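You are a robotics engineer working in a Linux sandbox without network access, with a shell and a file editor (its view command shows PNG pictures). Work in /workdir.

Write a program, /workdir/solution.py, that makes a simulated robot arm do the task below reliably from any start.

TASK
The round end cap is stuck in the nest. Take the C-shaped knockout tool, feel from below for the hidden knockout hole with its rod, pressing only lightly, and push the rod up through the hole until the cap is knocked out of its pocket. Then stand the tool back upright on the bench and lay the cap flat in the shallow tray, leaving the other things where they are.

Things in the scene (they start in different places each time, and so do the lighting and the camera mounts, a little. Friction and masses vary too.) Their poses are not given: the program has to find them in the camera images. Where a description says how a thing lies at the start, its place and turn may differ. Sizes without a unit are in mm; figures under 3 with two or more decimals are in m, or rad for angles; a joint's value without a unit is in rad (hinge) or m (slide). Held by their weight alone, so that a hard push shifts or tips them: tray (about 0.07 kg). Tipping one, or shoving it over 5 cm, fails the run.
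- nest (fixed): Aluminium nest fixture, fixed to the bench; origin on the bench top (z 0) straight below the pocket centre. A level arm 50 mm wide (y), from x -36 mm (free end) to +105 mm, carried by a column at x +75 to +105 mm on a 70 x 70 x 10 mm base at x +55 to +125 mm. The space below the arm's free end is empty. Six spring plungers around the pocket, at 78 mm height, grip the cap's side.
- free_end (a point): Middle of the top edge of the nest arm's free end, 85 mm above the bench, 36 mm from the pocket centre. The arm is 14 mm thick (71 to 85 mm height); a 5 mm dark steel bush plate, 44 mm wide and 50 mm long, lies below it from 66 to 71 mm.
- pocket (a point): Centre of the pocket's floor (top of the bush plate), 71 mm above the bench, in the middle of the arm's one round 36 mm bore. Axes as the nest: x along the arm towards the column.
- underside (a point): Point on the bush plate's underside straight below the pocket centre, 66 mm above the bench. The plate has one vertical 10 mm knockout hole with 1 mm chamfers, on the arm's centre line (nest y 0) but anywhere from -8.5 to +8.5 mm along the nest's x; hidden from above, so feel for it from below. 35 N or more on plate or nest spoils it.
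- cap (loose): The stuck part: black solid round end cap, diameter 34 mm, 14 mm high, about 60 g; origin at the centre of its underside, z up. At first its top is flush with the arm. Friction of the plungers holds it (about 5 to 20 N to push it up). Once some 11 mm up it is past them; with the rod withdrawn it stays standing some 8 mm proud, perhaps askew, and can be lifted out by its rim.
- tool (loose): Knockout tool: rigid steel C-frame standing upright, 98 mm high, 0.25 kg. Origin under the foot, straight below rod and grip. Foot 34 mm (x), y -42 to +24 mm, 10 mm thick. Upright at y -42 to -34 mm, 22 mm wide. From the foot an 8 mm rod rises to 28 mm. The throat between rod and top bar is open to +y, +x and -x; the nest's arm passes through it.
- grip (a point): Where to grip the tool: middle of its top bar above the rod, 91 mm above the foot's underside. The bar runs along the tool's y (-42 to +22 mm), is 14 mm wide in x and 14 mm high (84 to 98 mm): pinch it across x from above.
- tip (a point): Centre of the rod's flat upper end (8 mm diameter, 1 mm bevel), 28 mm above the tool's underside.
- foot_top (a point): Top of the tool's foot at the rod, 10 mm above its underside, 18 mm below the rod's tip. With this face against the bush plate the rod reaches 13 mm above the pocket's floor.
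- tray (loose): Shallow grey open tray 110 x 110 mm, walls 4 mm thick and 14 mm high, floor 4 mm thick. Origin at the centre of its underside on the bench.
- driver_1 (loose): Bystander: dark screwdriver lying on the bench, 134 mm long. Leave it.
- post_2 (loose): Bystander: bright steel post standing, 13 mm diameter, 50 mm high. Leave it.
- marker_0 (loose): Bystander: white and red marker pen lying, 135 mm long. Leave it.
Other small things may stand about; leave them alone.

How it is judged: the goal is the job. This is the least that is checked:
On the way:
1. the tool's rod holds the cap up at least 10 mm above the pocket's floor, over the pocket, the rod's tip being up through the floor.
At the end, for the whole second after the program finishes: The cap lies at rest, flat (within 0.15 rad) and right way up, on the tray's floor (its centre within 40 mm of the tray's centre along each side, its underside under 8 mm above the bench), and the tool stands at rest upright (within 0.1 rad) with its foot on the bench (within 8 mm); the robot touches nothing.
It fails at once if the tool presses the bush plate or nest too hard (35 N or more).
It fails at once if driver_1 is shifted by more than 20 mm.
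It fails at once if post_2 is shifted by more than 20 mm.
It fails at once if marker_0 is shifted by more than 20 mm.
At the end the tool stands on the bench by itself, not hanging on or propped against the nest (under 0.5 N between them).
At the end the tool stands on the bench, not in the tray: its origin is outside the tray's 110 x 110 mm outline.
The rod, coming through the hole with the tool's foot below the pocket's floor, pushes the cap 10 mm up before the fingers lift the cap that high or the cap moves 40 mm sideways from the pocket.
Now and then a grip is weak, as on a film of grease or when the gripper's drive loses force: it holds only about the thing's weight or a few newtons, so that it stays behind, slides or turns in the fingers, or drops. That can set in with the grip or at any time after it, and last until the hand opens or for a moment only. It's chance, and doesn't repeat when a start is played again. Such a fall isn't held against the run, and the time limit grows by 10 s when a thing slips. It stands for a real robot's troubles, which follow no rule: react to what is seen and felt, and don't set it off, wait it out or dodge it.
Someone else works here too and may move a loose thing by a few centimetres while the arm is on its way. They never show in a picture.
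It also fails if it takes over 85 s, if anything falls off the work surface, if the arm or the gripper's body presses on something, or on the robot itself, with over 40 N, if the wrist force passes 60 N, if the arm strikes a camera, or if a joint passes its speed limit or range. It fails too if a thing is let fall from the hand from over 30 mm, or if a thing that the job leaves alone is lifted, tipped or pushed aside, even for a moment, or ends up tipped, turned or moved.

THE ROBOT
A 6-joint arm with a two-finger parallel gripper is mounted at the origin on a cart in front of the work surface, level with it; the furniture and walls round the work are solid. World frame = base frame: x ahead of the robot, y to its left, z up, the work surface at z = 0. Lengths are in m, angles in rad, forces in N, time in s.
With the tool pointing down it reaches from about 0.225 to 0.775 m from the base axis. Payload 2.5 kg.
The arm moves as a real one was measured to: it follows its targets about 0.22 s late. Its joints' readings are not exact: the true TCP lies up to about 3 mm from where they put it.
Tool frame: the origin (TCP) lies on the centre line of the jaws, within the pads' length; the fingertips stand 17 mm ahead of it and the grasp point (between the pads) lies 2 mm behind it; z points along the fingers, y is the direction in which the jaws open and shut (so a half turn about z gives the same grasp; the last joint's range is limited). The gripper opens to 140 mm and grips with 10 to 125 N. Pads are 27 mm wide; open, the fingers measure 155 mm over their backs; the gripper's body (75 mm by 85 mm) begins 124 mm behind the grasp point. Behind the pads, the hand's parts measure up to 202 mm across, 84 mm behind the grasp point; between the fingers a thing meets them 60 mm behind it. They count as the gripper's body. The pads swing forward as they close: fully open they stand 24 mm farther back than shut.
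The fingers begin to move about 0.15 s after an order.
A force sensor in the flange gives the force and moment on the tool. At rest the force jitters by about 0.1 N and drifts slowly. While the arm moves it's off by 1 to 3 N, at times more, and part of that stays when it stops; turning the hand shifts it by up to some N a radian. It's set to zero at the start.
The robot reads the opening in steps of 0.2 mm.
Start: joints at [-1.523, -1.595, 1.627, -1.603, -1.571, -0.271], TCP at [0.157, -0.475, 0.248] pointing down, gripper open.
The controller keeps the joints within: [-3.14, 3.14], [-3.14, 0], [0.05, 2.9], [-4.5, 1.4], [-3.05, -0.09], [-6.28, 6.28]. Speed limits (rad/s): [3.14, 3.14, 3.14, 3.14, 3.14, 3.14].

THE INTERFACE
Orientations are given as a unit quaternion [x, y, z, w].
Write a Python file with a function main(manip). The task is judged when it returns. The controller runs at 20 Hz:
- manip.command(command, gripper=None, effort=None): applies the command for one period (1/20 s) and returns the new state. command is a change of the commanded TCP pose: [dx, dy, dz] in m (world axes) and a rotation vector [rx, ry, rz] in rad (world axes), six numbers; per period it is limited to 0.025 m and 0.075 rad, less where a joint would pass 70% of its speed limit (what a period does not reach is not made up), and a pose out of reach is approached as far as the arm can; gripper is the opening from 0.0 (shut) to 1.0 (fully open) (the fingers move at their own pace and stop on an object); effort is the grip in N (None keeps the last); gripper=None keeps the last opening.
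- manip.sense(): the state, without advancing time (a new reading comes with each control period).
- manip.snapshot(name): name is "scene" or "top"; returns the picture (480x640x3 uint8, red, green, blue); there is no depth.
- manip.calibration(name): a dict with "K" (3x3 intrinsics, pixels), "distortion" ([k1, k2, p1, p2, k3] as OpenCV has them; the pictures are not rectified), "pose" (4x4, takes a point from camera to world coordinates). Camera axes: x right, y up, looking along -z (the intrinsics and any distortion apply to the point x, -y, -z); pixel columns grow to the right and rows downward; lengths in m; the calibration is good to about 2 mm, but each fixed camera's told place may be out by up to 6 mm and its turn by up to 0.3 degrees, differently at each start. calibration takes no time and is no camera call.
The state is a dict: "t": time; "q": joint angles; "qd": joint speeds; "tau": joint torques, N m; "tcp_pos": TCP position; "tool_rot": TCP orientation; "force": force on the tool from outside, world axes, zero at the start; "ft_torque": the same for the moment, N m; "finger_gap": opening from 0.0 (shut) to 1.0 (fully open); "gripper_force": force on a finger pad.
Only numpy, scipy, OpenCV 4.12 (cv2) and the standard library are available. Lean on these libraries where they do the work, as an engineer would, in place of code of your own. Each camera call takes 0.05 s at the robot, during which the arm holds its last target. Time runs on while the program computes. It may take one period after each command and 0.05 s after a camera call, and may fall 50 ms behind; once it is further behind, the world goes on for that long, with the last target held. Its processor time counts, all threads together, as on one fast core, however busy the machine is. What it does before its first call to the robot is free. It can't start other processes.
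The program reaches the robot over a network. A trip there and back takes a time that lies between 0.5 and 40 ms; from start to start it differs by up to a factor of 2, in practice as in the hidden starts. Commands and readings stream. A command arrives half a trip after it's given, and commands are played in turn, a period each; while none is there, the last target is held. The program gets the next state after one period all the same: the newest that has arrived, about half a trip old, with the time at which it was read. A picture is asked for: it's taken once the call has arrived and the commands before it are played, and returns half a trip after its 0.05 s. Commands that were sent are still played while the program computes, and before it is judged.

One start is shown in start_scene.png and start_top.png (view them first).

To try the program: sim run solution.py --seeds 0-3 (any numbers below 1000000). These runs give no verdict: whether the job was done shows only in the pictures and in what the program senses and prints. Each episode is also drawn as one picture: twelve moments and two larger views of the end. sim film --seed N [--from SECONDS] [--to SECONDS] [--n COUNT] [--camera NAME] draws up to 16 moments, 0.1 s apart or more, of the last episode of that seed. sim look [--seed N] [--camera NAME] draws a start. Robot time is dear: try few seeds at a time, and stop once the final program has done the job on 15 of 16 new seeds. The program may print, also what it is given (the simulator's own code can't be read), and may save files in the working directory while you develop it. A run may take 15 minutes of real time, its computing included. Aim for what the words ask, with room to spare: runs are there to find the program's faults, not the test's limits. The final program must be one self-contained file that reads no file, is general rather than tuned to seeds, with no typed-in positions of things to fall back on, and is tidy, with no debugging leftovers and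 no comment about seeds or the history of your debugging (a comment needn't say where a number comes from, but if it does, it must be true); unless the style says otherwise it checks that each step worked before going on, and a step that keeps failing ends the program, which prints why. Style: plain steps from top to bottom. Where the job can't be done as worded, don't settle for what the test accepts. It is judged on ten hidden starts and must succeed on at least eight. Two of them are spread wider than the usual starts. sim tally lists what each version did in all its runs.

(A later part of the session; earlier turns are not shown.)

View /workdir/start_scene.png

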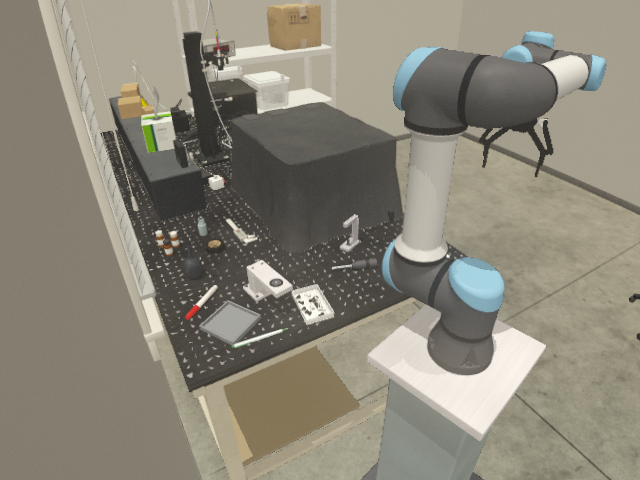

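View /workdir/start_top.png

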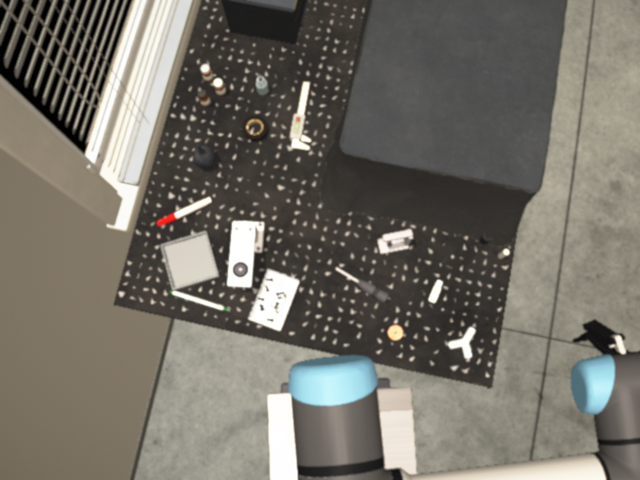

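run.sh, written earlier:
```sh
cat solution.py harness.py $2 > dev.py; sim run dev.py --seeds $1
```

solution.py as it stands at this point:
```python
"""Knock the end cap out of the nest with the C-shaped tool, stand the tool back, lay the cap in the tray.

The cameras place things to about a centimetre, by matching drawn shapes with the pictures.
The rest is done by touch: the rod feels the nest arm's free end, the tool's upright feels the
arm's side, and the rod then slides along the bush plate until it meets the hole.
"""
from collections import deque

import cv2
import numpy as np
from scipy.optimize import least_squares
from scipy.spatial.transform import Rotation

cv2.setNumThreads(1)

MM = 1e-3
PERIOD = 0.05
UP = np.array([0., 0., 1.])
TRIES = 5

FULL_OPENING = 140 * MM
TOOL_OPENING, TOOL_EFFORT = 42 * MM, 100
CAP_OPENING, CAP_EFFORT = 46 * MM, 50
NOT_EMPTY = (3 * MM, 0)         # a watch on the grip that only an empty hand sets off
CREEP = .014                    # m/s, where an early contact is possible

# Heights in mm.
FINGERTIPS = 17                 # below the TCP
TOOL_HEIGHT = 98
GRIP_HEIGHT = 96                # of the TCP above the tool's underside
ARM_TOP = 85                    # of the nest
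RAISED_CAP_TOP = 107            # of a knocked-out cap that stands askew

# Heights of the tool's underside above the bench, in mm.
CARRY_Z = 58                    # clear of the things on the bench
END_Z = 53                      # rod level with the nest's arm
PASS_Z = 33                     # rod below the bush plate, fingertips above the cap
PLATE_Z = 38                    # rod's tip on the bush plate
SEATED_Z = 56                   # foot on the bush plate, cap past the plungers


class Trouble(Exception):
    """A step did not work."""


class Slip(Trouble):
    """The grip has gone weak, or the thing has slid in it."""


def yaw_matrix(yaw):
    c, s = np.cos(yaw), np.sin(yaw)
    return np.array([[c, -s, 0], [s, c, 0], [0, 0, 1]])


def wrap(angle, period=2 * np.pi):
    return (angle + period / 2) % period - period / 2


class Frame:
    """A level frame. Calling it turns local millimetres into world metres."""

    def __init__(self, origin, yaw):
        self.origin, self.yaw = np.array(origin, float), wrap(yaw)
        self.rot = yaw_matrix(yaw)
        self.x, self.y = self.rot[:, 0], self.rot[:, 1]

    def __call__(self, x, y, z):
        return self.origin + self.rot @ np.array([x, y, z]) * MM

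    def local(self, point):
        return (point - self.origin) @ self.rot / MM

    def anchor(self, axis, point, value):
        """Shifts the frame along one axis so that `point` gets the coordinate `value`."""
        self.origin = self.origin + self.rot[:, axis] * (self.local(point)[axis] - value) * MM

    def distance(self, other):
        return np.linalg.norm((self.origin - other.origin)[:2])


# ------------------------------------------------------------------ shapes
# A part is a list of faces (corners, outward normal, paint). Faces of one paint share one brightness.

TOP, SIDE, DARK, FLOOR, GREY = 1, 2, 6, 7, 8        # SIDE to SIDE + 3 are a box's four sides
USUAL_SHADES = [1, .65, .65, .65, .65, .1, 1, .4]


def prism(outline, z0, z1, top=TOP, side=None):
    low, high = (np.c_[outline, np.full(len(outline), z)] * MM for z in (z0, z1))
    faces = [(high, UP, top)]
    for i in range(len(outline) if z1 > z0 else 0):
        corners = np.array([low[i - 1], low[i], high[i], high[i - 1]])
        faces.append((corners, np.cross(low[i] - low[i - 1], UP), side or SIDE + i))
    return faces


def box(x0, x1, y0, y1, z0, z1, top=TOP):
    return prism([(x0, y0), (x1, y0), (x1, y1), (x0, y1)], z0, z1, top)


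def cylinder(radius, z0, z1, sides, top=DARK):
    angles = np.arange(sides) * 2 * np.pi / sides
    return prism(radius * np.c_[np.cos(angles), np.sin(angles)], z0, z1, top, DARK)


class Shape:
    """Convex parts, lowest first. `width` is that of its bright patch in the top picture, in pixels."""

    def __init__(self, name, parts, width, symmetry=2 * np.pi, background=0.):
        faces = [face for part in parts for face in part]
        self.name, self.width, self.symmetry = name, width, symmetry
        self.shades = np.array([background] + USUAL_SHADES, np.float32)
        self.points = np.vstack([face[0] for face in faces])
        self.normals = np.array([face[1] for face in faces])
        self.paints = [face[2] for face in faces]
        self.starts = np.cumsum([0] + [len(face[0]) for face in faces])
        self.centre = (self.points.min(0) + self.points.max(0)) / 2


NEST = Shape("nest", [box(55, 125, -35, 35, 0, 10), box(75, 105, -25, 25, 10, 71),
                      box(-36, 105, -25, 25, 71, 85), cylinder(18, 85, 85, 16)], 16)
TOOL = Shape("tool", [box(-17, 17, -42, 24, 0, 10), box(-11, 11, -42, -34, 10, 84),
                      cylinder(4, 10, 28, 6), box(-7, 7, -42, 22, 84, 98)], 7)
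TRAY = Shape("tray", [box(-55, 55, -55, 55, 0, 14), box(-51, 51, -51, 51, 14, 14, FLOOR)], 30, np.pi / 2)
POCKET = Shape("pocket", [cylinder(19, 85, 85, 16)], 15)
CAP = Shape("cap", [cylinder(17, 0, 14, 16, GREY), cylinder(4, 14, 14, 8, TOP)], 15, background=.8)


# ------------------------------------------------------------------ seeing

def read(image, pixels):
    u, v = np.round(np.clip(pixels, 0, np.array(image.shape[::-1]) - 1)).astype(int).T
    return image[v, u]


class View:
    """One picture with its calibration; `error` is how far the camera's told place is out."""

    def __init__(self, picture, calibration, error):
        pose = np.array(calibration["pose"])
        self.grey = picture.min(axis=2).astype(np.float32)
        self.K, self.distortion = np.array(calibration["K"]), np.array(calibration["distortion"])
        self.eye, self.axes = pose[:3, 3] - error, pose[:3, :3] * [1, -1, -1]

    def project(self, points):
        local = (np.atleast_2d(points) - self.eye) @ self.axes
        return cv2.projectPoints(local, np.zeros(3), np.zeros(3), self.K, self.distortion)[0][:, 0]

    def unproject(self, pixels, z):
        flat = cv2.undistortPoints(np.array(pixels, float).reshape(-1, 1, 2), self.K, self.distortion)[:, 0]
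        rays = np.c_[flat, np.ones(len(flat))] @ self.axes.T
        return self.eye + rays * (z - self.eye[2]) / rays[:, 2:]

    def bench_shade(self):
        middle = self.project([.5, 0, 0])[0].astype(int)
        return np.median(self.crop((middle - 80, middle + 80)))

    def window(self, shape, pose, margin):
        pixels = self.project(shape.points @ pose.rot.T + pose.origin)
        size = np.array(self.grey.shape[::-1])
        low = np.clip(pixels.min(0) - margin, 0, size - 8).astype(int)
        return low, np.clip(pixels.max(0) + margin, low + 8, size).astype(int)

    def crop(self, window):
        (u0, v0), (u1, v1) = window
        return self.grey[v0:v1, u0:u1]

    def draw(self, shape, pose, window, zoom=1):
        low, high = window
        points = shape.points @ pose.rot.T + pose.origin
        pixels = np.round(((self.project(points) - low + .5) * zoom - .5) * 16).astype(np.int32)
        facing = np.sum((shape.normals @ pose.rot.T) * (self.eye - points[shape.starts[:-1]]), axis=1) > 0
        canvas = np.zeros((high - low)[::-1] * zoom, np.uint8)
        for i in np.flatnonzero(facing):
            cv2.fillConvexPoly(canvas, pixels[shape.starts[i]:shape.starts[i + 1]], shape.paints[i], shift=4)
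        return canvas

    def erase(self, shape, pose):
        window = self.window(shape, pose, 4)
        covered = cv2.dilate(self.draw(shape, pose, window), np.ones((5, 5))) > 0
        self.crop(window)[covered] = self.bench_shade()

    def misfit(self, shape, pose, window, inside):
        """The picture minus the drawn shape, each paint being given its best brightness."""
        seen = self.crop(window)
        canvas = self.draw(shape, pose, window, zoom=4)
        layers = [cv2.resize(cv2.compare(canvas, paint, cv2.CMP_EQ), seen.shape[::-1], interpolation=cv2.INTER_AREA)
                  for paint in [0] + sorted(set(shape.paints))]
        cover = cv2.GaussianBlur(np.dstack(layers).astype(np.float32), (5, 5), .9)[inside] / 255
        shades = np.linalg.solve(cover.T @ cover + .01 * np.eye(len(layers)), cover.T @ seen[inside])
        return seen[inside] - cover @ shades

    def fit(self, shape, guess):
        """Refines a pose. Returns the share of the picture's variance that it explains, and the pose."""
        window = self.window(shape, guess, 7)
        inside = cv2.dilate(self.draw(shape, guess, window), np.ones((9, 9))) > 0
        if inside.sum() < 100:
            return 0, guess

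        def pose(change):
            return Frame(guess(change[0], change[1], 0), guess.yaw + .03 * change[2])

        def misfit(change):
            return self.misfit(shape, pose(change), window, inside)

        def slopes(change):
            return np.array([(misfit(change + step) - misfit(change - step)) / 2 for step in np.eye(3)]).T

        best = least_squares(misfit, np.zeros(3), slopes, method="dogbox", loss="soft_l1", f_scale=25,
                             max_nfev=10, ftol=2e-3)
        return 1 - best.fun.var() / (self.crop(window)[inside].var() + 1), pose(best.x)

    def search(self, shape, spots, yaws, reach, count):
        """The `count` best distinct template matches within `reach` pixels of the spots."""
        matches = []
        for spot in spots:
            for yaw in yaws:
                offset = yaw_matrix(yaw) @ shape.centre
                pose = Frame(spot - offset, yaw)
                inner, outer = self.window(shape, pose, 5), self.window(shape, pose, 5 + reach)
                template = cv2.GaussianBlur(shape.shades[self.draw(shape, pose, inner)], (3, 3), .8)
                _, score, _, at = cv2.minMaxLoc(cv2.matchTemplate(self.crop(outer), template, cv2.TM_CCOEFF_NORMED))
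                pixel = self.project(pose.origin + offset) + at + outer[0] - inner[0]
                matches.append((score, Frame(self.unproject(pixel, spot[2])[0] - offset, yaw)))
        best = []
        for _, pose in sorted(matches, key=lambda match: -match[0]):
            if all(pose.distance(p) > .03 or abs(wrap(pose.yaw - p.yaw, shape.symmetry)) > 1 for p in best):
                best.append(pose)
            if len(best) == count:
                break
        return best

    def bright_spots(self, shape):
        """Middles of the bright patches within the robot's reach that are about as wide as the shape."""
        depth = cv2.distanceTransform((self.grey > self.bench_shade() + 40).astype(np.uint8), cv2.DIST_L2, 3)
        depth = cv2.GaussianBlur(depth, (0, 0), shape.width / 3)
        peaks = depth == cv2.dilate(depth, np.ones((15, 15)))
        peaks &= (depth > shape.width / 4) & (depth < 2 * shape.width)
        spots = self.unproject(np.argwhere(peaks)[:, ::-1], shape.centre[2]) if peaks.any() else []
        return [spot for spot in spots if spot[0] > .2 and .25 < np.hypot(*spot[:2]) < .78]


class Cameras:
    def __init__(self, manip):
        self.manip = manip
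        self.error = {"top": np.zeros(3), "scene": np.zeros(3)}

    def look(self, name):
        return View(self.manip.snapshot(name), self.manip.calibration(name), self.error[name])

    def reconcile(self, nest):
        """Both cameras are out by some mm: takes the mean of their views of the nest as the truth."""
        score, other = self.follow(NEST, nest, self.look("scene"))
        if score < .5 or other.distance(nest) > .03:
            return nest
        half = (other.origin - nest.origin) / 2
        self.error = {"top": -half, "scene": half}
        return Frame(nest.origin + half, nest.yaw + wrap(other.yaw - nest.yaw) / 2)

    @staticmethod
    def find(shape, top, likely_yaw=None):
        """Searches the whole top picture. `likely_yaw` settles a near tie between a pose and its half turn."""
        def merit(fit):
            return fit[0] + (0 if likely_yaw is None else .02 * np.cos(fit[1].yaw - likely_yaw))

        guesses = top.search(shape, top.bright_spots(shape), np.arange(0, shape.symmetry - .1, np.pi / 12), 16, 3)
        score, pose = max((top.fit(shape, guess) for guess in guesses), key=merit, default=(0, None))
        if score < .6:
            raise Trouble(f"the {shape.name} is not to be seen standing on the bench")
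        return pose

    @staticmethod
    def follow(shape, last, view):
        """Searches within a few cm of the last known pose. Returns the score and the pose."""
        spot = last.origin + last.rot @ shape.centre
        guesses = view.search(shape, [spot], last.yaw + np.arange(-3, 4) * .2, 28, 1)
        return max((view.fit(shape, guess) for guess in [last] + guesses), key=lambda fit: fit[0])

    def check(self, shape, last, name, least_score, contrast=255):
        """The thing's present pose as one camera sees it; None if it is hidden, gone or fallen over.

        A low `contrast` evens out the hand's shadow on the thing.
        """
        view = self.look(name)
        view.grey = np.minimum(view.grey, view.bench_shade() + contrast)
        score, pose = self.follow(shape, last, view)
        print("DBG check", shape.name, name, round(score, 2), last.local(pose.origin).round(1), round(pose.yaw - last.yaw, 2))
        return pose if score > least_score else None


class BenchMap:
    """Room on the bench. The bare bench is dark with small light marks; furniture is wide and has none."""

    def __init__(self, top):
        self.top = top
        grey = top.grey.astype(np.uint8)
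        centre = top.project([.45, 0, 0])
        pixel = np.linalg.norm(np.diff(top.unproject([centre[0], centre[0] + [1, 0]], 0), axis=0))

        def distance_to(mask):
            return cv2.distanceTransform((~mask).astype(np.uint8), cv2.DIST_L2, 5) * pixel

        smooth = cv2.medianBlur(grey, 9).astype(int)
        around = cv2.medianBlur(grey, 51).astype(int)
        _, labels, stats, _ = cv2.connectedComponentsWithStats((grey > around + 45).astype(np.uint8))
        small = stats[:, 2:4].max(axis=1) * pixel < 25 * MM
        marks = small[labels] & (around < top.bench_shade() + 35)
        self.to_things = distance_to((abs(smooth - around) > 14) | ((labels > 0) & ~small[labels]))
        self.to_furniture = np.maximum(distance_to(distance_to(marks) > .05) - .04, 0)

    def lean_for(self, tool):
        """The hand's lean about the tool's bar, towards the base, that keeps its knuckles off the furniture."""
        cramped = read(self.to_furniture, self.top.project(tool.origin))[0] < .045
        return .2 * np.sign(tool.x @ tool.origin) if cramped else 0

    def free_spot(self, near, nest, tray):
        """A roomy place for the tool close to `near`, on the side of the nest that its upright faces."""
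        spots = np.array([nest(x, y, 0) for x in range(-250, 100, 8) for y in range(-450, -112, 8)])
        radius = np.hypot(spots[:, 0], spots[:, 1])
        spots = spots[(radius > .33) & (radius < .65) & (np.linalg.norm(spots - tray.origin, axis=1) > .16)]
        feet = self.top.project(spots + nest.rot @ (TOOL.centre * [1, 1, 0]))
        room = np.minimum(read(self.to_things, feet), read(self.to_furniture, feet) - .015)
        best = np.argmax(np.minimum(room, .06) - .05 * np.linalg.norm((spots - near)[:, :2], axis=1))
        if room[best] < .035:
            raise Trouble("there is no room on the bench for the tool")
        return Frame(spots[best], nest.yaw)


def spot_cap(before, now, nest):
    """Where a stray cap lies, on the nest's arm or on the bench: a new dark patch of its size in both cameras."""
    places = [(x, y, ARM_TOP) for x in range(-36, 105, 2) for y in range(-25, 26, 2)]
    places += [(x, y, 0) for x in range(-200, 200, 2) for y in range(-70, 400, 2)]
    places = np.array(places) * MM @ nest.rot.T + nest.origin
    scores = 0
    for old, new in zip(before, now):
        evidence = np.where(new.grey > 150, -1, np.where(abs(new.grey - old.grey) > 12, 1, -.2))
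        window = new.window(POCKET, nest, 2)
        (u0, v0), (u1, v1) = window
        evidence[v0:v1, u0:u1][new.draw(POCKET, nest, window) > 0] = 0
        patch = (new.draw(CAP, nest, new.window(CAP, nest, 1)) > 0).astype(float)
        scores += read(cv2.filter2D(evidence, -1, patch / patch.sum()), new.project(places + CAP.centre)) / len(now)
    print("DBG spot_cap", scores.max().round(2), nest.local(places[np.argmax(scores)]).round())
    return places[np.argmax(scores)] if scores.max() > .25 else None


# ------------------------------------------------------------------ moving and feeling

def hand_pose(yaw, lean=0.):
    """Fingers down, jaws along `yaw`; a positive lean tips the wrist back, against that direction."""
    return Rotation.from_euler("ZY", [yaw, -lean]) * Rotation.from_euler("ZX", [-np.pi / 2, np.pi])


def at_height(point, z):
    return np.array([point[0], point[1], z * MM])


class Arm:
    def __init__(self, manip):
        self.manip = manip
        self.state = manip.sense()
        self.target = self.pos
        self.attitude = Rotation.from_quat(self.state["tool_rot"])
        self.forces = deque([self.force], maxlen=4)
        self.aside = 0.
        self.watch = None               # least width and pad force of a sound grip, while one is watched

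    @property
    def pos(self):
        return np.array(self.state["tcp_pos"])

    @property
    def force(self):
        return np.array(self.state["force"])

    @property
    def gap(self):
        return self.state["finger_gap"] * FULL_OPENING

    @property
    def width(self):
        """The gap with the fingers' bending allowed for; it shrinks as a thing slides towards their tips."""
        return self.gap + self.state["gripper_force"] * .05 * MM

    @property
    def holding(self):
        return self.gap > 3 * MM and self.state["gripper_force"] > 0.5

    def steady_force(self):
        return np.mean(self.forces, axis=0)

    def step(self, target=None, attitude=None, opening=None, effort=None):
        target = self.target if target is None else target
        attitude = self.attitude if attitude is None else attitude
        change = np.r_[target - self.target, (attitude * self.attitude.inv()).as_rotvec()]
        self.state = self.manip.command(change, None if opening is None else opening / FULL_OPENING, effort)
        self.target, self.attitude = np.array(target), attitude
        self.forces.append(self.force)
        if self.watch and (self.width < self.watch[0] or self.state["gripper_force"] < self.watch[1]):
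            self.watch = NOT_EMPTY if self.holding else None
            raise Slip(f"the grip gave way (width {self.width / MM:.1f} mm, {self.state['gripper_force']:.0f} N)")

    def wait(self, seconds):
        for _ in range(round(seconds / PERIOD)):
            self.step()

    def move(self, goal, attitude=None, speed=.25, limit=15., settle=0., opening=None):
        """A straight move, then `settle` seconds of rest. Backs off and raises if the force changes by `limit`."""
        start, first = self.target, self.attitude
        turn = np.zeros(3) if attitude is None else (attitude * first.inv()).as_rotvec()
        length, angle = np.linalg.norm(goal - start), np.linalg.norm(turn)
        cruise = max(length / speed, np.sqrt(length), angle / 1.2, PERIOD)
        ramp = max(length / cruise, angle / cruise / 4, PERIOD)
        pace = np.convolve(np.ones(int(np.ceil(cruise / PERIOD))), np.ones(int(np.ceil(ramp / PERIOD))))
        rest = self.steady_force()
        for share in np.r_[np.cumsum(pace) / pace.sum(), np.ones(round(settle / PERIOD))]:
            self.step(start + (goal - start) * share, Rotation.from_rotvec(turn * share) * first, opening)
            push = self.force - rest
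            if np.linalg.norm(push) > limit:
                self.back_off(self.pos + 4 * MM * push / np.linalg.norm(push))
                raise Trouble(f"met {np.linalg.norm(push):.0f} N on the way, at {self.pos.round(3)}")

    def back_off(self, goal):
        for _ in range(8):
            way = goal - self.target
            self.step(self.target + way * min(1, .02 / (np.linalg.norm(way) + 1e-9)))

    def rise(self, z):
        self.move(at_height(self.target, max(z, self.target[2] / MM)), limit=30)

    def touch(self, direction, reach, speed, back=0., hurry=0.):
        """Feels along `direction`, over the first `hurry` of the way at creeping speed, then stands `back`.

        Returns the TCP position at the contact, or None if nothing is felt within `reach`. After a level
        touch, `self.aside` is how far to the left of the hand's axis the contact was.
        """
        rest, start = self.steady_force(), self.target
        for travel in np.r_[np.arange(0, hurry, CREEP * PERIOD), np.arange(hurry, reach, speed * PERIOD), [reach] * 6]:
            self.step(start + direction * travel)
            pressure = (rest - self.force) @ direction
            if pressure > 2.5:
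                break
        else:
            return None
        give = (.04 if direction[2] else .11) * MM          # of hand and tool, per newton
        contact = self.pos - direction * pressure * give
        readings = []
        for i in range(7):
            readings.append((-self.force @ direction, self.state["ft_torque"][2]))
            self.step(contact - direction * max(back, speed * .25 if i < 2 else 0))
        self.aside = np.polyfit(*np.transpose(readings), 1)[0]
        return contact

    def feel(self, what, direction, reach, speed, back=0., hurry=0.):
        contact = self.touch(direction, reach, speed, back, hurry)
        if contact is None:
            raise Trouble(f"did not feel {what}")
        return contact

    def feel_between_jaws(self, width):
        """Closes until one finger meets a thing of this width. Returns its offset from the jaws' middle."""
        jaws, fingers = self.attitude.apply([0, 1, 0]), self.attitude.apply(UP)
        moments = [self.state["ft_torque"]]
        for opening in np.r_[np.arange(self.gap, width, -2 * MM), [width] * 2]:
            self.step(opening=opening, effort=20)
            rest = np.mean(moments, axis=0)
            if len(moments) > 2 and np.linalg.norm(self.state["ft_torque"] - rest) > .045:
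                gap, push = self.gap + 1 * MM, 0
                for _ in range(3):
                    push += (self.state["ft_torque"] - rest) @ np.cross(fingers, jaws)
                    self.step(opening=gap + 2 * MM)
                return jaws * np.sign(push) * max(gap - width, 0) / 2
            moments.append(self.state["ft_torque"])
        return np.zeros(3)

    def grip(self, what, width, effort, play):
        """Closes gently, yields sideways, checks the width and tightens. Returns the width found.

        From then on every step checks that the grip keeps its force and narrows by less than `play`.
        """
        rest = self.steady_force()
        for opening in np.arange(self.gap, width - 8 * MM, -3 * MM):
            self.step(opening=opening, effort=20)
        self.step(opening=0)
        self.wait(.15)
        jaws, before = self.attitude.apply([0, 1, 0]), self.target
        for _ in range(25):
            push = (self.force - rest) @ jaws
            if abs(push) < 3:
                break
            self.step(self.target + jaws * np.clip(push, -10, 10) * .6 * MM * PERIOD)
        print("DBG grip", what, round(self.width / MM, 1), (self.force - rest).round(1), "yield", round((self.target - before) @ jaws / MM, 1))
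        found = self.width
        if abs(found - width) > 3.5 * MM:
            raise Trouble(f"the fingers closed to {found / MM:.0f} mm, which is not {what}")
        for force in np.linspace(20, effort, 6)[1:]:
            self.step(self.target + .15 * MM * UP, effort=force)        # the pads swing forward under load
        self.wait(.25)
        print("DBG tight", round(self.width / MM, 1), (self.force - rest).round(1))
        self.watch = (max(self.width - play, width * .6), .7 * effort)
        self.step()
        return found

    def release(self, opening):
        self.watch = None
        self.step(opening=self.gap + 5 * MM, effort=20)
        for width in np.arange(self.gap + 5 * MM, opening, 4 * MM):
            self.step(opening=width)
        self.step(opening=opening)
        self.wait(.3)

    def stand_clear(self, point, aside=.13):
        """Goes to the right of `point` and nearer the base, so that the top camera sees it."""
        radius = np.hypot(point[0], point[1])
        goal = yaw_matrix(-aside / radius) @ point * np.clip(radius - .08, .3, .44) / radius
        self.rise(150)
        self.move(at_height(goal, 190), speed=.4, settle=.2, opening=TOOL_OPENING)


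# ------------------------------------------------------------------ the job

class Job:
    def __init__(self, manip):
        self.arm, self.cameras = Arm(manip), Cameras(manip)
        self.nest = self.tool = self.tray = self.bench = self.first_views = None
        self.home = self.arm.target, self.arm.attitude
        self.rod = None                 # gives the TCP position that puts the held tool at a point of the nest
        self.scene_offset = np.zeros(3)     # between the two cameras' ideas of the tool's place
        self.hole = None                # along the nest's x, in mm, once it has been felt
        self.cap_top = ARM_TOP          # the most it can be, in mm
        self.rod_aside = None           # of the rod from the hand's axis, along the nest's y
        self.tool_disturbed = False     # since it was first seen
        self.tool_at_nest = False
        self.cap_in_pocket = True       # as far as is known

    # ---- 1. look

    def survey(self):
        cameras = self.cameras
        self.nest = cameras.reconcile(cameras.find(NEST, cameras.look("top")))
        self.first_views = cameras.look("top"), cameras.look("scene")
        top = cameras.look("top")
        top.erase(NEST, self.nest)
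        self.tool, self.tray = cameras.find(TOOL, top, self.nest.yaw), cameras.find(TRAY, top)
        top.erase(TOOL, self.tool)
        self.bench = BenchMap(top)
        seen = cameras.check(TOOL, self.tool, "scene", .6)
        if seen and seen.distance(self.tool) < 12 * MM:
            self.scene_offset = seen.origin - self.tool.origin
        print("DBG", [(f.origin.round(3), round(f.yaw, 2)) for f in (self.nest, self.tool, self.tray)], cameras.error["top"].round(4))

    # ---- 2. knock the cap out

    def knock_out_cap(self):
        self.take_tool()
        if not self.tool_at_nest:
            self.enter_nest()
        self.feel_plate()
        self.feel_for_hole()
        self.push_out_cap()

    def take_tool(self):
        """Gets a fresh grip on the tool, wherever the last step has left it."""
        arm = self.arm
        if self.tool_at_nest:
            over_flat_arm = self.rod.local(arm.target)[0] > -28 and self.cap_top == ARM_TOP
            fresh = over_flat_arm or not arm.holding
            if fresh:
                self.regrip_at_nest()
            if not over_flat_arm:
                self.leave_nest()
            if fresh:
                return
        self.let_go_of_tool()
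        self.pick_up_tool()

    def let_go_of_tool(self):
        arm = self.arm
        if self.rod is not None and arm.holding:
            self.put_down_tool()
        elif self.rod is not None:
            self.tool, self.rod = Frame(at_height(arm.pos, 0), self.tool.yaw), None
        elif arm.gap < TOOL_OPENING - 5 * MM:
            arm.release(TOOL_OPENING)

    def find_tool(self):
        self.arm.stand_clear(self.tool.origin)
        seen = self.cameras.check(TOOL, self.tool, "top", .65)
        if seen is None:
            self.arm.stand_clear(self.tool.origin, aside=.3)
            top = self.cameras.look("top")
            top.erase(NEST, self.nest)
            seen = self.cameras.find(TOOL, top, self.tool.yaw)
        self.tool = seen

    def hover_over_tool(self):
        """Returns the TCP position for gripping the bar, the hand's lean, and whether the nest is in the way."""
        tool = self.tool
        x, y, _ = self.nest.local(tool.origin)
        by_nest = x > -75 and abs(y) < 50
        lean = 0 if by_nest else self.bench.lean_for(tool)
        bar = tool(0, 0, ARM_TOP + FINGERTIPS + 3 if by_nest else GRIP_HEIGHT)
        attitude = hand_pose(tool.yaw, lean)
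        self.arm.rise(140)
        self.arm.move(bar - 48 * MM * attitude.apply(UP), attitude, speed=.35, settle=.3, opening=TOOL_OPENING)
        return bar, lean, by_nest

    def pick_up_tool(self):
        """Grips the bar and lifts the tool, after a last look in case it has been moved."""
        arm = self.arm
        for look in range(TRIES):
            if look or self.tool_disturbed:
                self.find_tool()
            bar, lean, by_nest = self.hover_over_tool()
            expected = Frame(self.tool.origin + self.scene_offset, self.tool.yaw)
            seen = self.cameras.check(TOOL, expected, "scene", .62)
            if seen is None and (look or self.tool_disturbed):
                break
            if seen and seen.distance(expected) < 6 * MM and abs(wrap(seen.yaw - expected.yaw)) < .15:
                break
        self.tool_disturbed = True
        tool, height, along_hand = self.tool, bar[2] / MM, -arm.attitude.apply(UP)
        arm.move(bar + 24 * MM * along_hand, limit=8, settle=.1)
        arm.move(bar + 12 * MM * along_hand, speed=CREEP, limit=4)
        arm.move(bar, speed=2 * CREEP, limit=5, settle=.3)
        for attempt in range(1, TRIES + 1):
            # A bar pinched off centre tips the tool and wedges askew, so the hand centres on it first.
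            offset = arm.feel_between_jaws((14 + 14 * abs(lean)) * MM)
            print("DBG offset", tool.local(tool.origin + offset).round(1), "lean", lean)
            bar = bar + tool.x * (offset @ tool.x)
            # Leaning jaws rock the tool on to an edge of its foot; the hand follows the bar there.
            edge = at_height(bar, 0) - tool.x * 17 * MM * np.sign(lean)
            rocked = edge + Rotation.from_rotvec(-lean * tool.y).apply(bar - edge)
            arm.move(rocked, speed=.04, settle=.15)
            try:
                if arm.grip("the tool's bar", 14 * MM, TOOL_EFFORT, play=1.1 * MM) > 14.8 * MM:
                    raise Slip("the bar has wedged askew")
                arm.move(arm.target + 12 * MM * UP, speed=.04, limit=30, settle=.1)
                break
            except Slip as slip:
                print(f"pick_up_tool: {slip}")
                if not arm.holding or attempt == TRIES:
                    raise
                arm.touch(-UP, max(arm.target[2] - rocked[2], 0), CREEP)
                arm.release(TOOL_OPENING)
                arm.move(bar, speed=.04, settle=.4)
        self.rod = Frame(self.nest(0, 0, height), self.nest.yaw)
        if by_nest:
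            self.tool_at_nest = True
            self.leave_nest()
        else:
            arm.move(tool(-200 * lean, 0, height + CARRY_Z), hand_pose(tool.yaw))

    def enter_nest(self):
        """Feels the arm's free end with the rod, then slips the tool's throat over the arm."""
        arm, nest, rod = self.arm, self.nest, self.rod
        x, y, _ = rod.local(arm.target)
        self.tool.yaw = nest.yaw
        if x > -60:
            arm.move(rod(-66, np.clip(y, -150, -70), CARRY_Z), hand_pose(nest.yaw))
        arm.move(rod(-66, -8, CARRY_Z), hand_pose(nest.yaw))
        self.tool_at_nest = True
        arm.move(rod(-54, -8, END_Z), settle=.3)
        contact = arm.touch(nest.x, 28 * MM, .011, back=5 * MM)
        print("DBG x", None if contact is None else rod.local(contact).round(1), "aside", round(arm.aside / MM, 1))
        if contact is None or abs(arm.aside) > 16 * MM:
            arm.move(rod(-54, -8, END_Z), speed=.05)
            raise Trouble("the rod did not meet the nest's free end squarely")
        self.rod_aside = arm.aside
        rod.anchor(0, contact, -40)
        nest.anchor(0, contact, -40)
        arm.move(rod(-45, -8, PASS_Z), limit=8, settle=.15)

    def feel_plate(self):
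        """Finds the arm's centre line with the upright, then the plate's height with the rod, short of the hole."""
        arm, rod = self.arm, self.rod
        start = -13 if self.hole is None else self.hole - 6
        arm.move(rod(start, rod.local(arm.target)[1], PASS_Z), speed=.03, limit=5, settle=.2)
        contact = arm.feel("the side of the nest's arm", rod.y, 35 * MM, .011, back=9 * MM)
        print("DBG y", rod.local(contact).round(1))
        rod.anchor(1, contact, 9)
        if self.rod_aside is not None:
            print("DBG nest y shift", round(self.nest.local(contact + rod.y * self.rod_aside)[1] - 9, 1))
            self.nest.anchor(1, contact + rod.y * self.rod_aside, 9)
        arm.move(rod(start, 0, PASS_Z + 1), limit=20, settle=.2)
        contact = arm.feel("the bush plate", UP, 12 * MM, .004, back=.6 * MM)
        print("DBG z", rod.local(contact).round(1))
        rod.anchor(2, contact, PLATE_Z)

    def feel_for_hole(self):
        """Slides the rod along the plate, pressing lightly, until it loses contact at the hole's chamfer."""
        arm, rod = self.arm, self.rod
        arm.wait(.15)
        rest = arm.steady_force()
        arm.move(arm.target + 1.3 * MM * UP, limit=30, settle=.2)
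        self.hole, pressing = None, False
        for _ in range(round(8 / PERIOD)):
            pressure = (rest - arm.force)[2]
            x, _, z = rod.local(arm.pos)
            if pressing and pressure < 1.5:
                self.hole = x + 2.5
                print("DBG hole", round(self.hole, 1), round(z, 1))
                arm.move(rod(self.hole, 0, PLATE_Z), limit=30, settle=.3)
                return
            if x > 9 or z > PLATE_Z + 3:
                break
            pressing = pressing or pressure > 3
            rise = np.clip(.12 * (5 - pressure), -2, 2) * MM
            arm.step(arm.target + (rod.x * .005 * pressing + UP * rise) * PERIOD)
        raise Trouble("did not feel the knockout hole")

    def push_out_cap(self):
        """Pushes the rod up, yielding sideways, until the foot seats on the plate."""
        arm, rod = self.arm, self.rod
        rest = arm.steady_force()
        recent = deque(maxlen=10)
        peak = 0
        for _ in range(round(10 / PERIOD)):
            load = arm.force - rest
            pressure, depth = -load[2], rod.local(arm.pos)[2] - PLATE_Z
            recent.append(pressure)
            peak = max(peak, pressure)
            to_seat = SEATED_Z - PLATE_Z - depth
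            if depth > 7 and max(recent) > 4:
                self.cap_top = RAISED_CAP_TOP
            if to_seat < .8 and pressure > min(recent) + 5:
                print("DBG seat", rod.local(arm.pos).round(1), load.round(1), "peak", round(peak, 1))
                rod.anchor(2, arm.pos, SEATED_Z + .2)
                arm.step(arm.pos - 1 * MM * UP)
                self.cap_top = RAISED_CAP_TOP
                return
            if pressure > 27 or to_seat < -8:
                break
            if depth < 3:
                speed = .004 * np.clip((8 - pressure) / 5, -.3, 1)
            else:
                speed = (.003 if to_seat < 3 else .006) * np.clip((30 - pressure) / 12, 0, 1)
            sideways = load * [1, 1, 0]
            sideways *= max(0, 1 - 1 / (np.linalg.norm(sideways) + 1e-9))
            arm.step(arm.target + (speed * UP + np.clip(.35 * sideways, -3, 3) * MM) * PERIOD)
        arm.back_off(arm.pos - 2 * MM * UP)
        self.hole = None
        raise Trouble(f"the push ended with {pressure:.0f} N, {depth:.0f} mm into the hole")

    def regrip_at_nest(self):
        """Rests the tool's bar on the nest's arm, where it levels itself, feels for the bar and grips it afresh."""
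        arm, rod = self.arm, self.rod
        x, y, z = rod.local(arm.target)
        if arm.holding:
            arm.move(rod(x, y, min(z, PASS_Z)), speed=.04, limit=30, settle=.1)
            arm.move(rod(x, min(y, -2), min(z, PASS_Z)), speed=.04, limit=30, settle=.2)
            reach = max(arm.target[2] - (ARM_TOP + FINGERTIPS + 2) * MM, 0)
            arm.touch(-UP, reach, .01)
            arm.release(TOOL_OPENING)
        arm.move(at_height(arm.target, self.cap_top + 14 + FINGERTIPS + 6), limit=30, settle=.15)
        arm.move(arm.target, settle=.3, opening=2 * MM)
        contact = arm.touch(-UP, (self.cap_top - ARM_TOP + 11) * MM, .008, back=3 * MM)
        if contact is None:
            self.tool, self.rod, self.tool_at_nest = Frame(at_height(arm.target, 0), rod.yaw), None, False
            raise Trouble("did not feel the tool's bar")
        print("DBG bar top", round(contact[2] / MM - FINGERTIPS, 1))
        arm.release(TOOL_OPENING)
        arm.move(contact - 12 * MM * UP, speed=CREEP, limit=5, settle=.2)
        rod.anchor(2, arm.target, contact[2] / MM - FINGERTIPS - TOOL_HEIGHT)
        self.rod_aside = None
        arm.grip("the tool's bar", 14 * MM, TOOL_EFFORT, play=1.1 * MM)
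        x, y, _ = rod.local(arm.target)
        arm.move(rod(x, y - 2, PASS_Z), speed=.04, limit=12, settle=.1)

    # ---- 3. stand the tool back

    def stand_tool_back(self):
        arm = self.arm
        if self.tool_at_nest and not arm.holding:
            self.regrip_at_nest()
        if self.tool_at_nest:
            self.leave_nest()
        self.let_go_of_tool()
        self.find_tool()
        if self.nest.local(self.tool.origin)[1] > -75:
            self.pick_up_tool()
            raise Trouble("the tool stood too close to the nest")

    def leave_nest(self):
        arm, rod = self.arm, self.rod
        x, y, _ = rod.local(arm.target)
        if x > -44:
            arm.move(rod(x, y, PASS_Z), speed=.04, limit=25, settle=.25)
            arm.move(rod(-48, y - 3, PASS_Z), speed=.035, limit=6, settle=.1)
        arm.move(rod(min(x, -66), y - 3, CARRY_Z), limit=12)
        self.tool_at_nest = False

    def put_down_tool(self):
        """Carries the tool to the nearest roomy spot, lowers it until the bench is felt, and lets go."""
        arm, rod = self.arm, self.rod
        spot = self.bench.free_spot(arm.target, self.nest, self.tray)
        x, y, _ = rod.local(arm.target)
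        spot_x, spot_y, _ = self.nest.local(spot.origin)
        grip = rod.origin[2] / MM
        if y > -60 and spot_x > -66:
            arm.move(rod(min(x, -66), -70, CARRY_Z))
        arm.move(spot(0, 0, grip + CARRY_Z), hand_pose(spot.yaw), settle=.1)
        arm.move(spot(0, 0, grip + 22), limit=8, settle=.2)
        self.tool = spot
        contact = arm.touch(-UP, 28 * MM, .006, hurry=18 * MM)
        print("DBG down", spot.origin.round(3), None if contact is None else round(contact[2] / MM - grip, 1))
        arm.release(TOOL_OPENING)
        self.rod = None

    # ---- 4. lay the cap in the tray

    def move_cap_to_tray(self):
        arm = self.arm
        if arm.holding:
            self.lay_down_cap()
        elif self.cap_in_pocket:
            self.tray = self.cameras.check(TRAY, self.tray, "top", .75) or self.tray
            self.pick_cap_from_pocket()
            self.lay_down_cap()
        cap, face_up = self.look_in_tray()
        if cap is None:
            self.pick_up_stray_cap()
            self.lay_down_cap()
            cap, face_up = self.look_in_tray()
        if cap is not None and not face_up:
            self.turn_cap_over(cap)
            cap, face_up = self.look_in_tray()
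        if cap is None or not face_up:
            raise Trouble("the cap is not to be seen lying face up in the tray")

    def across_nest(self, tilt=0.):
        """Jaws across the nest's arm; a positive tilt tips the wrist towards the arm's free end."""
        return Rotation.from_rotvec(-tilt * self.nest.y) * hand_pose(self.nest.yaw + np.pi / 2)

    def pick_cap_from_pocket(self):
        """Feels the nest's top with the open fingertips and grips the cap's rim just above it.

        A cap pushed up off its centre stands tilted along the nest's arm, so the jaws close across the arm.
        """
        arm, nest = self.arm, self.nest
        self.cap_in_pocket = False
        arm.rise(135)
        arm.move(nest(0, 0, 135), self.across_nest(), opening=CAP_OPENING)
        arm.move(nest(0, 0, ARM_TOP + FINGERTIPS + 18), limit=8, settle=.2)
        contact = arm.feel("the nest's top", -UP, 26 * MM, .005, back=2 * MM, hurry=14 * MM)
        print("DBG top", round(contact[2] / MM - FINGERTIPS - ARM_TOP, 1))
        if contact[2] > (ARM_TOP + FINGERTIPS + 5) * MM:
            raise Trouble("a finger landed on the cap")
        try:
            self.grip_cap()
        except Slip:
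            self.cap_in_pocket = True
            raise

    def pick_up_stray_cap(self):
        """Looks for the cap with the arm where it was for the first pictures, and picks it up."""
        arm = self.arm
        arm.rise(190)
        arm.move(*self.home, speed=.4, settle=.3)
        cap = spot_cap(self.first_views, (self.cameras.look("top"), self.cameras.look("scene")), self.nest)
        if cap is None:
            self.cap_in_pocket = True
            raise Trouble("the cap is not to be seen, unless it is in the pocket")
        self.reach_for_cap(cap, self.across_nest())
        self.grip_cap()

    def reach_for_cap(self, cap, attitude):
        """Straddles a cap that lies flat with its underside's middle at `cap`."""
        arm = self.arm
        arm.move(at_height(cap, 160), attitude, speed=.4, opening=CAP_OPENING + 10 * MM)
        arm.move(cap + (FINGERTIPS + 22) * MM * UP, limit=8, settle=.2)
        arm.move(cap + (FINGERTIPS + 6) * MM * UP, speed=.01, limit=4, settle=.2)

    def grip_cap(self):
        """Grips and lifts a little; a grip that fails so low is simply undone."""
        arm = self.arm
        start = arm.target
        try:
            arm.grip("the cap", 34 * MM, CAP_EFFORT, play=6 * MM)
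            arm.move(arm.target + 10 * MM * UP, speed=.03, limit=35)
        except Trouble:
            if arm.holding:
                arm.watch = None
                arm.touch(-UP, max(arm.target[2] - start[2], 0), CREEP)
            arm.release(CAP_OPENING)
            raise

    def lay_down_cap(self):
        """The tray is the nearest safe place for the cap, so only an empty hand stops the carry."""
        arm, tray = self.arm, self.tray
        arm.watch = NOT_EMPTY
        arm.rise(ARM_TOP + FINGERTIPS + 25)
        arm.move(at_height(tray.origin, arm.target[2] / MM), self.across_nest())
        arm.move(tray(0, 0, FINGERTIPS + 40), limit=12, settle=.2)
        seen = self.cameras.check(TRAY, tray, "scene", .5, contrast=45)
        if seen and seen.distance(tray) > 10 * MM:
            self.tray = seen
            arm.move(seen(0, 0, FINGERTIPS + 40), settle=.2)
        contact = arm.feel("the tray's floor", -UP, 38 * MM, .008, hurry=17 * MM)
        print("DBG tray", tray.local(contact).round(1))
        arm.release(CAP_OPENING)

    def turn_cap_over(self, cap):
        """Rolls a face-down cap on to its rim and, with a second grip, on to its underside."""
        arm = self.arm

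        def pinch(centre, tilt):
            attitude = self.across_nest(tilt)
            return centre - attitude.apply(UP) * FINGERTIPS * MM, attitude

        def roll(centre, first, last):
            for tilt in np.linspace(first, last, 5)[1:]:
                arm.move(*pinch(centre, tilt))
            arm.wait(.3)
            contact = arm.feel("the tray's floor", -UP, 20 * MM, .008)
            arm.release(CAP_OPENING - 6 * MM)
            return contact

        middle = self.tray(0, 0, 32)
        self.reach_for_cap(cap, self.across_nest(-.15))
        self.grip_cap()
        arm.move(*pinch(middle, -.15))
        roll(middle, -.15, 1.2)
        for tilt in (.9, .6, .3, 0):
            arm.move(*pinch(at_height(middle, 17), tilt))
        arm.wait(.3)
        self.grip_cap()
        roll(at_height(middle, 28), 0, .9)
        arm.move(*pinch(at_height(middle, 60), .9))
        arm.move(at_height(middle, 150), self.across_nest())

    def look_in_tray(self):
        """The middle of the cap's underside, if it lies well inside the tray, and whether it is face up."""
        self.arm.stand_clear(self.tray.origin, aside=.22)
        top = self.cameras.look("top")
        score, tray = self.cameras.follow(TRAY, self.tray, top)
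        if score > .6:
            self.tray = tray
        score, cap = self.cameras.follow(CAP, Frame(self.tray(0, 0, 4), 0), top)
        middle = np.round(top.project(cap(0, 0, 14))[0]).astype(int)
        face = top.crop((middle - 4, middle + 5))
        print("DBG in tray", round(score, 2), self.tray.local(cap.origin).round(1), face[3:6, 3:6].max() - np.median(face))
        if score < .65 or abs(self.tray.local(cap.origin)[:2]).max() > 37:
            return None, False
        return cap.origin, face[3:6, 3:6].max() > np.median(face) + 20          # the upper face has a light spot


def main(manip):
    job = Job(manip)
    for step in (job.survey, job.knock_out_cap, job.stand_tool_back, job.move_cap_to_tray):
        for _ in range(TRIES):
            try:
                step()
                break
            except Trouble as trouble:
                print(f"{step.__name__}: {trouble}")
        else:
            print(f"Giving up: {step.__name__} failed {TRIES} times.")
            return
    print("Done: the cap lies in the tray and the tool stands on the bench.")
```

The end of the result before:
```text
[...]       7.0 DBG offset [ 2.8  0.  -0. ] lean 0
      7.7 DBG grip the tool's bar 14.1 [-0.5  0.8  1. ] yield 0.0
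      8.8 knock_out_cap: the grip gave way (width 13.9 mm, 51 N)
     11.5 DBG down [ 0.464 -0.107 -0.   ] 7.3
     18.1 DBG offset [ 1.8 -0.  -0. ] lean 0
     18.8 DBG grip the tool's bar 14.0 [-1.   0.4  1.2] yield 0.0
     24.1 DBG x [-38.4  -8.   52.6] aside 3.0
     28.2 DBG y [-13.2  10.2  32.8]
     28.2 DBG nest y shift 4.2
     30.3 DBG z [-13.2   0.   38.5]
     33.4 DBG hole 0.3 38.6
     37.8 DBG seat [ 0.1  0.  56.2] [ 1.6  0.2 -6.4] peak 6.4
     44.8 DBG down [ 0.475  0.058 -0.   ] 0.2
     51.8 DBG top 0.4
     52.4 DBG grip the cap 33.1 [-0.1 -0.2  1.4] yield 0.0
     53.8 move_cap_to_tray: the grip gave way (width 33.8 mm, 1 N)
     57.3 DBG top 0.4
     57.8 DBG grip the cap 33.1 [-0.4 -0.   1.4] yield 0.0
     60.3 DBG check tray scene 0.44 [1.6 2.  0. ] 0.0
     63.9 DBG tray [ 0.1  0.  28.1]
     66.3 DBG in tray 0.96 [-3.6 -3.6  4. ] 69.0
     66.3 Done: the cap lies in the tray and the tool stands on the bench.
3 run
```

```bash
cd /workdir; python3 - <<'E'
s=open('solution.py').read()
def rep(a,b,n=1):
    global s
    assert s.count(a)>=1,a
    s=s.replace(a,b)
def between(a,b,new):
    global s
    i=s.index(a); j=s.index(b,i); s=s[:i]+new+s[j:]
rep('''        self.eye, self.axes = pose[:3, 3] - error, pose[:3, :3] * [1, -1, -1]
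''','''        self.told_eye, self.error, self.axes = pose[:3, 3], error, pose[:3, :3] * [1, -1, -1]

    @property
    def eye(self):
        return self.told_eye - self.error
''')
rep('''        self.error = {"top": -half, "scene": half}
''','''        self.error["top"] -= half
        self.error["scene"] += half
''')
rep('''    @staticmethod
    def find(''','''    def shift(self, change):
        """From now on everything is seen `change` farther on, in the pictures already taken as well."""
        for error in self.error.values():
            error -= change

    @staticmethod
    def find(''')
rep("        nest.anchor(0, contact, -40)\n","        self.correct_nest(0, contact, -40)\n")
rep("self.nest.anchor(1, contact + rod.y * self.rod_aside, 9)","self.correct_nest(1, contact + rod.y * self.rod_aside, 9)")
rep('''    # ---- 2. knock''','''    def correct_nest(self, axis, point, value):
        """What touch tells of the nest's place also corrects the cameras."""
        change = self.nest.anchor(axis, point, value)
        self.cameras.shift(change)
        self.tray.origin += change

    # ---- 2. knock''')
rep('''`value`."""
        self.origin = self.origin + self.rot[:, axis] * (self.local(point)[axis] - value) * MM
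''','''`value`. Returns the shift."""
        change = self.rot[:, axis] * (self.local(point)[axis] - value) * MM
        self.origin = self.origin + change
        return change
''')
rep("rod(-54, -8, END_Z)","rod(-56, -8, END_Z)"); rep("arm.touch(nest.x, 28 * MM, .011","arm.touch(nest.x, 33 * MM, .012")
between("        def roll(centre","    def look_in_tray",'''        def roll(height, tilt):
            arm.move(*pinch(self.tray(0, 0, height), tilt), settle=.3)
            arm.feel("the tray's floor", -UP, 18 * MM, .008)
            arm.release(CAP_OPENING - 6 * MM)

        self.reach_for_cap(cap, self.across_nest(-.15))
        self.grip_cap()
        arm.move(*pinch(self.tray(0, 0, 30), -.15))
        roll(30, 1.2)
        arm.move(*pinch(self.tray(0, 0, 17), 0), settle=.2)
        self.grip_cap()
        roll(27, .9)
        arm.move(self.tray(0, 0, 150), self.across_nest())

''')
rep('''        cap, face_up = self.look_in_tray()
        if cap is None:
            self.pick_up_stray''','''        cap, face_up = self.look_in_tray() if self.cap_carried else (None, False)
        if cap is None:
            self.pick_up_stray''')
rep('''        arm.watch = NOT_EMPTY
        arm.rise(ARM''','''        arm.watch, self.cap_carried = NOT_EMPTY, True
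        arm.rise(ARM''')
rep("self.cap_in_pocket = True       # as far as is known","self.cap_in_pocket = True       # as far as is known\n        self.cap_carried = False")
rep('"scene", .5, contrast=45)','"scene", .42, contrast=45)')
open('solution.py','w').write(s)
E
cat > f.py <<'E'
FAULTS={'206228':('push_out_cap',2.0,'weak'),'204261':('put_down_tool',.5,'drop'),'205560':('push_out_cap',1.2,'drop')}
_ld=Job.lay_down_cap
def _fake(self):
    if abs(self.nest.origin[0]-.53)<.015 and abs(self.nest.origin[1]-.052)<.012 and not hasattr(self,'faked'):
        self.faked=1; print('>>> leaving the cap on the nest')
        a=self.arm; a.rise(127); a.move(self.nest(8,20,127),settle=.3); a.touch(-UP,.03,.01); a.release(.046)
        self.cap_in_pocket=True; self.pick_cap_from_pocket()
    _ld(self)
Job.lay_down_cap=_fake
E
sh run.sh 0,3,4,25 f.py | grep -v "drawn\|printed\|tight\|check tray top"
```

```text
seed 0: ran (44.89 s, 2.05 s of it while the program computed)
  peaks (forces smoothed over 0.04 s; joint_speed as a share of its limit): {'wrist_N': 10.42, 'joint_speed': 0.36}
    log 204261
      0.0 DBG check tool scene 0.86 [-1.2  3.6  0. ] -0.0
      0.0 DBG [(array([ 0.514,  0.165, -0.   ]), -0.29), (array([ 0.459, -0.137, -0.   ]), 0.2), (array([ 0.451,  0.315, -0.   ]), 0.21)] [0.0061 0.001  0.    ]
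      3.6 DBG check tool scene 0.81 [-0.1  1.7  0. ] -0.02
      6.7 DBG offset [-3.8 -0.   0. ] lean 0
      7.5 DBG grip the tool's bar 14.0 [ 0.6 -0.4 -0.8] yield 0.0
      8.0 pick_up_tool: the grip gave way (width 14.1 mm, 18 N)
     10.6 DBG offset [0. 0. 0.] lean 0
     11.2 DBG grip the tool's bar 14.1 [-0.2  0.1  0.9] yield 0.0
     17.1 DBG x [-38.2  -8.   52.7] aside 0.6
     21.2 DBG y [-13.2  11.4  32.8]
     21.2 DBG nest y shift 3.0
     23.4 DBG z [-13.2  -0.1  38.6]
     27.6 DBG hole 6.1 38.6
     31.9 DBG seat [ 6.1 -0.  56.2] [ 2.4  0.1 -6. ] peak 6.2
       >>> FAULT ('put_down_tool', 0.5, 'drop')
     35.5 stand_tool_back: the grip gave way (width 14.3 mm, 53 N)
     36.0 stand_tool_back: the grip gave way (width 0.2 mm, 0 N)
     37.0 DBG check tool top 0.45 [-41.6  21.5  -0. ] 0.05
     38.1 stand_tool_back: the tool is not to be seen standing on the bench
     39.5 DBG check tool top 0.45 [-41.6  21.6  -0. ] 0.05
     40.6 stand_tool_back: the tool is not to be seen standing on the bench
     41.9 DBG check tool top 0.45 [-41.6  21.5  -0. ] 0.05
     43.1 stand_tool_back: the tool is not to be seen standing on the bench
     43.1 Giving up: stand_tool_back failed 5 times.
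seed 3: stopped at 24.98 s: the force at the wrist passed 60 N (24.98 s, 1.12 s of it while the program computed)
  peaks (forces smoothed over 0.04 s; joint_speed as a share of its limit): {'wrist_N': 60.57, 'joint_speed': 0.33}; upsets: ['tool was moved 25 mm at 2.6 s']
    log 205560
      0.0 DBG check tool scene 0.82 [ 1.5 -0.6  0. ] 0.0
      0.0 DBG [(array([ 0.508,  0.059, -0.   ]), 0.05), (array([ 0.497, -0.158, -0.   ]), -0.07), (array([ 0.559,  0.352, -0.   ]), 1.44)] [-0.0013 -0.0025  0.    ]
      3.5 DBG check tool scene 0.71 [-12.   19.5   0. ] -0.01
      4.8 DBG check tool top 0.84 [-14.1  20.1   0. ] 0.01
      6.0 DBG check tool scene 0.77 [ 1.3 -1.1  0. ] -0.01
      9.1 DBG offset [0. 0. 0.] lean 0
      9.6 DBG grip the tool's bar 14.1 [0.1 0.2 1.3] yield 0.0
     14.9 DBG x [-40.2  -8.   52.7] aside 2.1
     18.8 DBG y [-13.2   9.   32.8]
     18.8 DBG nest y shift 2.1
     21.0 DBG z [-13.2   0.1  38.5]
     22.7 DBG hole -6.6 38.4
       >>> FAULT ('push_out_cap', 1.2, 'drop')
     24.5 knock_out_cap: the grip gave way (width 19.2 mm, 0 N)
seed 4: stopped at 85.00 s: out of time (85.0 s, 1.1 s of it while the program computed)
  peaks (forces smoothed over 0.04 s; joint_speed as a share of its limit): {'wrist_N': 12.82, 'joint_speed': 0.38}
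    log 206228
      0.0 DBG check tool scene 0.85 [ 0.6 -1.   0. ] 0.01
      0.0 DBG [(array([ 0.515,  0.163, -0.   ]), -0.25), (array([ 0.456, -0.088, -0.   ]), -0.23), (array([ 0.5  ,  0.295, -0.   ]), 0.27)] [-0.0032  0.      0.    ]
      3.5 DBG check tool scene 0.73 [0.7 0.2 0. ] -0.03
      6.5 DBG offset [ 6.1 -0.  -0. ] lean 0
      7.5 DBG grip the tool's bar 14.1 [ 0.1  0.3 -0.3] yield 0.0
      8.0 pick_up_tool: the grip gave way (width 13.9 mm, 6 N)
     10.4 DBG offset [0. 0. 0.] lean 0
     11.0 DBG grip the tool's bar 14.1 [0.3 0.3 1.4] yield 0.0
     16.9 DBG x [-35.7  -8.   52.7] aside -0.6
     21.0 DBG y [-13.2  10.8  32.7]
     21.0 DBG nest y shift 1.2
     23.2 DBG z [-13.2  -0.   38.6]
     26.7 DBG hole 2.6 38.6
       >>> FAULT ('push_out_cap', 2.0, 'weak')
     29.1 knock_out_cap: the grip gave way (width 14.1 mm, 65 N)
     36.3 DBG down [ 0.482 -0.036 -0.   ] 0.0
     38.5 DBG check tool top 0.89 [-1.7  1.1  0. ] -0.01
     39.7 DBG check tool scene 0.75 [0.6 1.  0. ] -0.03
     42.7 DBG offset [0. 0. 0.] lean 0
     43.2 DBG grip the tool's bar 14.1 [-0.7  0.5  0.5] yield 0.0
     48.6 DBG x [-39.9  -8.   52.7] aside -0.9
     53.0 DBG y [-3.6 10.3 32.7]
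     53.0 DBG nest y shift 0.4
     55.2 DBG z [-3.6 -0.  38.6]
     56.8 DBG hole 2.3 38.4
     61.1 DBG seat [ 2.  -0.1 56.2] [ 0.6 -0.  -6.5] peak 6.5
     68.5 DBG down [ 0.482 -0.035 -0.   ] 0.2
     70.8 DBG check tool top 0.89 [-1.5  1.   0. ] -0.01
     75.5 DBG top 0.3
     76.1 DBG grip the cap 33.1 [ 0.1 -0.   0.6] yield 0.0
     78.7 DBG check tray scene 0.5 [-0.4  3.   0. ] 0.01
     82.3 DBG tray [ 0.1 -0.  28.1]
     84.8 DBG in tray 0.97 [ 1.5 -1.5  4. ] 76.0
     84.8 Done: the cap lies in the tray and the tool stands on the bench.
seed 25: ran (64.71 s, 1.31 s of it while the program computed)
  peaks (forces smoothed over 0.04 s; joint_speed as a share of its limit): {'wrist_N': 20.63, 'joint_speed': 0.32}
    log 186064
      0.0 DBG check tool scene 0.9 [-1.2  0.7  0. ] -0.0
      0.0 DBG [(array([ 0.522,  0.052, -0.   ]), -0.07), (array([ 0.487, -0.119, -0.   ]), 0.16), (array([ 0.509,  0.31 , -0.   ]), 0.06)] [0.0038 0.0003 0.    ]
      3.5 DBG check tool scene 0.89 [0.  0.1 0. ] -0.0
      6.2 DBG offset [10.2 -0.   2.1] lean 0.2
      7.4 DBG grip the tool's bar 14.1 [-0.6  1.   2.4] yield 0.0
     13.3 DBG x [-28.6  -8.   52.7] aside -1.9
     17.6 DBG y [-13.2  13.5  32.8]
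     17.6 DBG nest y shift 2.6
     19.8 DBG z [-13.2   0.   38.6]
     21.2 DBG hole -7.7 38.5
     25.6 DBG seat [-8.1  0.1 56.2] [ 0.8  0.3 -6.8] peak 6.8
     32.3 DBG down [ 0.46  -0.055 -0.   ] 0.2
     34.5 DBG check tool top 0.96 [0.3 0.4 0. ] -0.01
     39.3 DBG top 0.4
     40.1 DBG grip the cap 33.2 [-0.1  2.9  1.3] yield -0.6
     41.0 >>> leaving the cap on the nest
     45.8 DBG top 14.4
     45.8 move_cap_to_tray: a finger landed on the cap
     48.6 DBG spot_cap 0.42 [ 2. 21. 85.]
     54.0 DBG grip the cap 33.1 [ 0.1 -0.1  1.9] yield 0.0
     56.9 DBG check tray scene 0.55 [ 3.  -1.2  0. ] -0.01
     60.6 DBG tray [ 0.   0.  27.6]
     63.1 DBG in tray 0.84 [-1.8 -2.7  4. ] 64.0
     63.1 Done: the cap lies in the tray and the tool stands on the bench.
4 run
```

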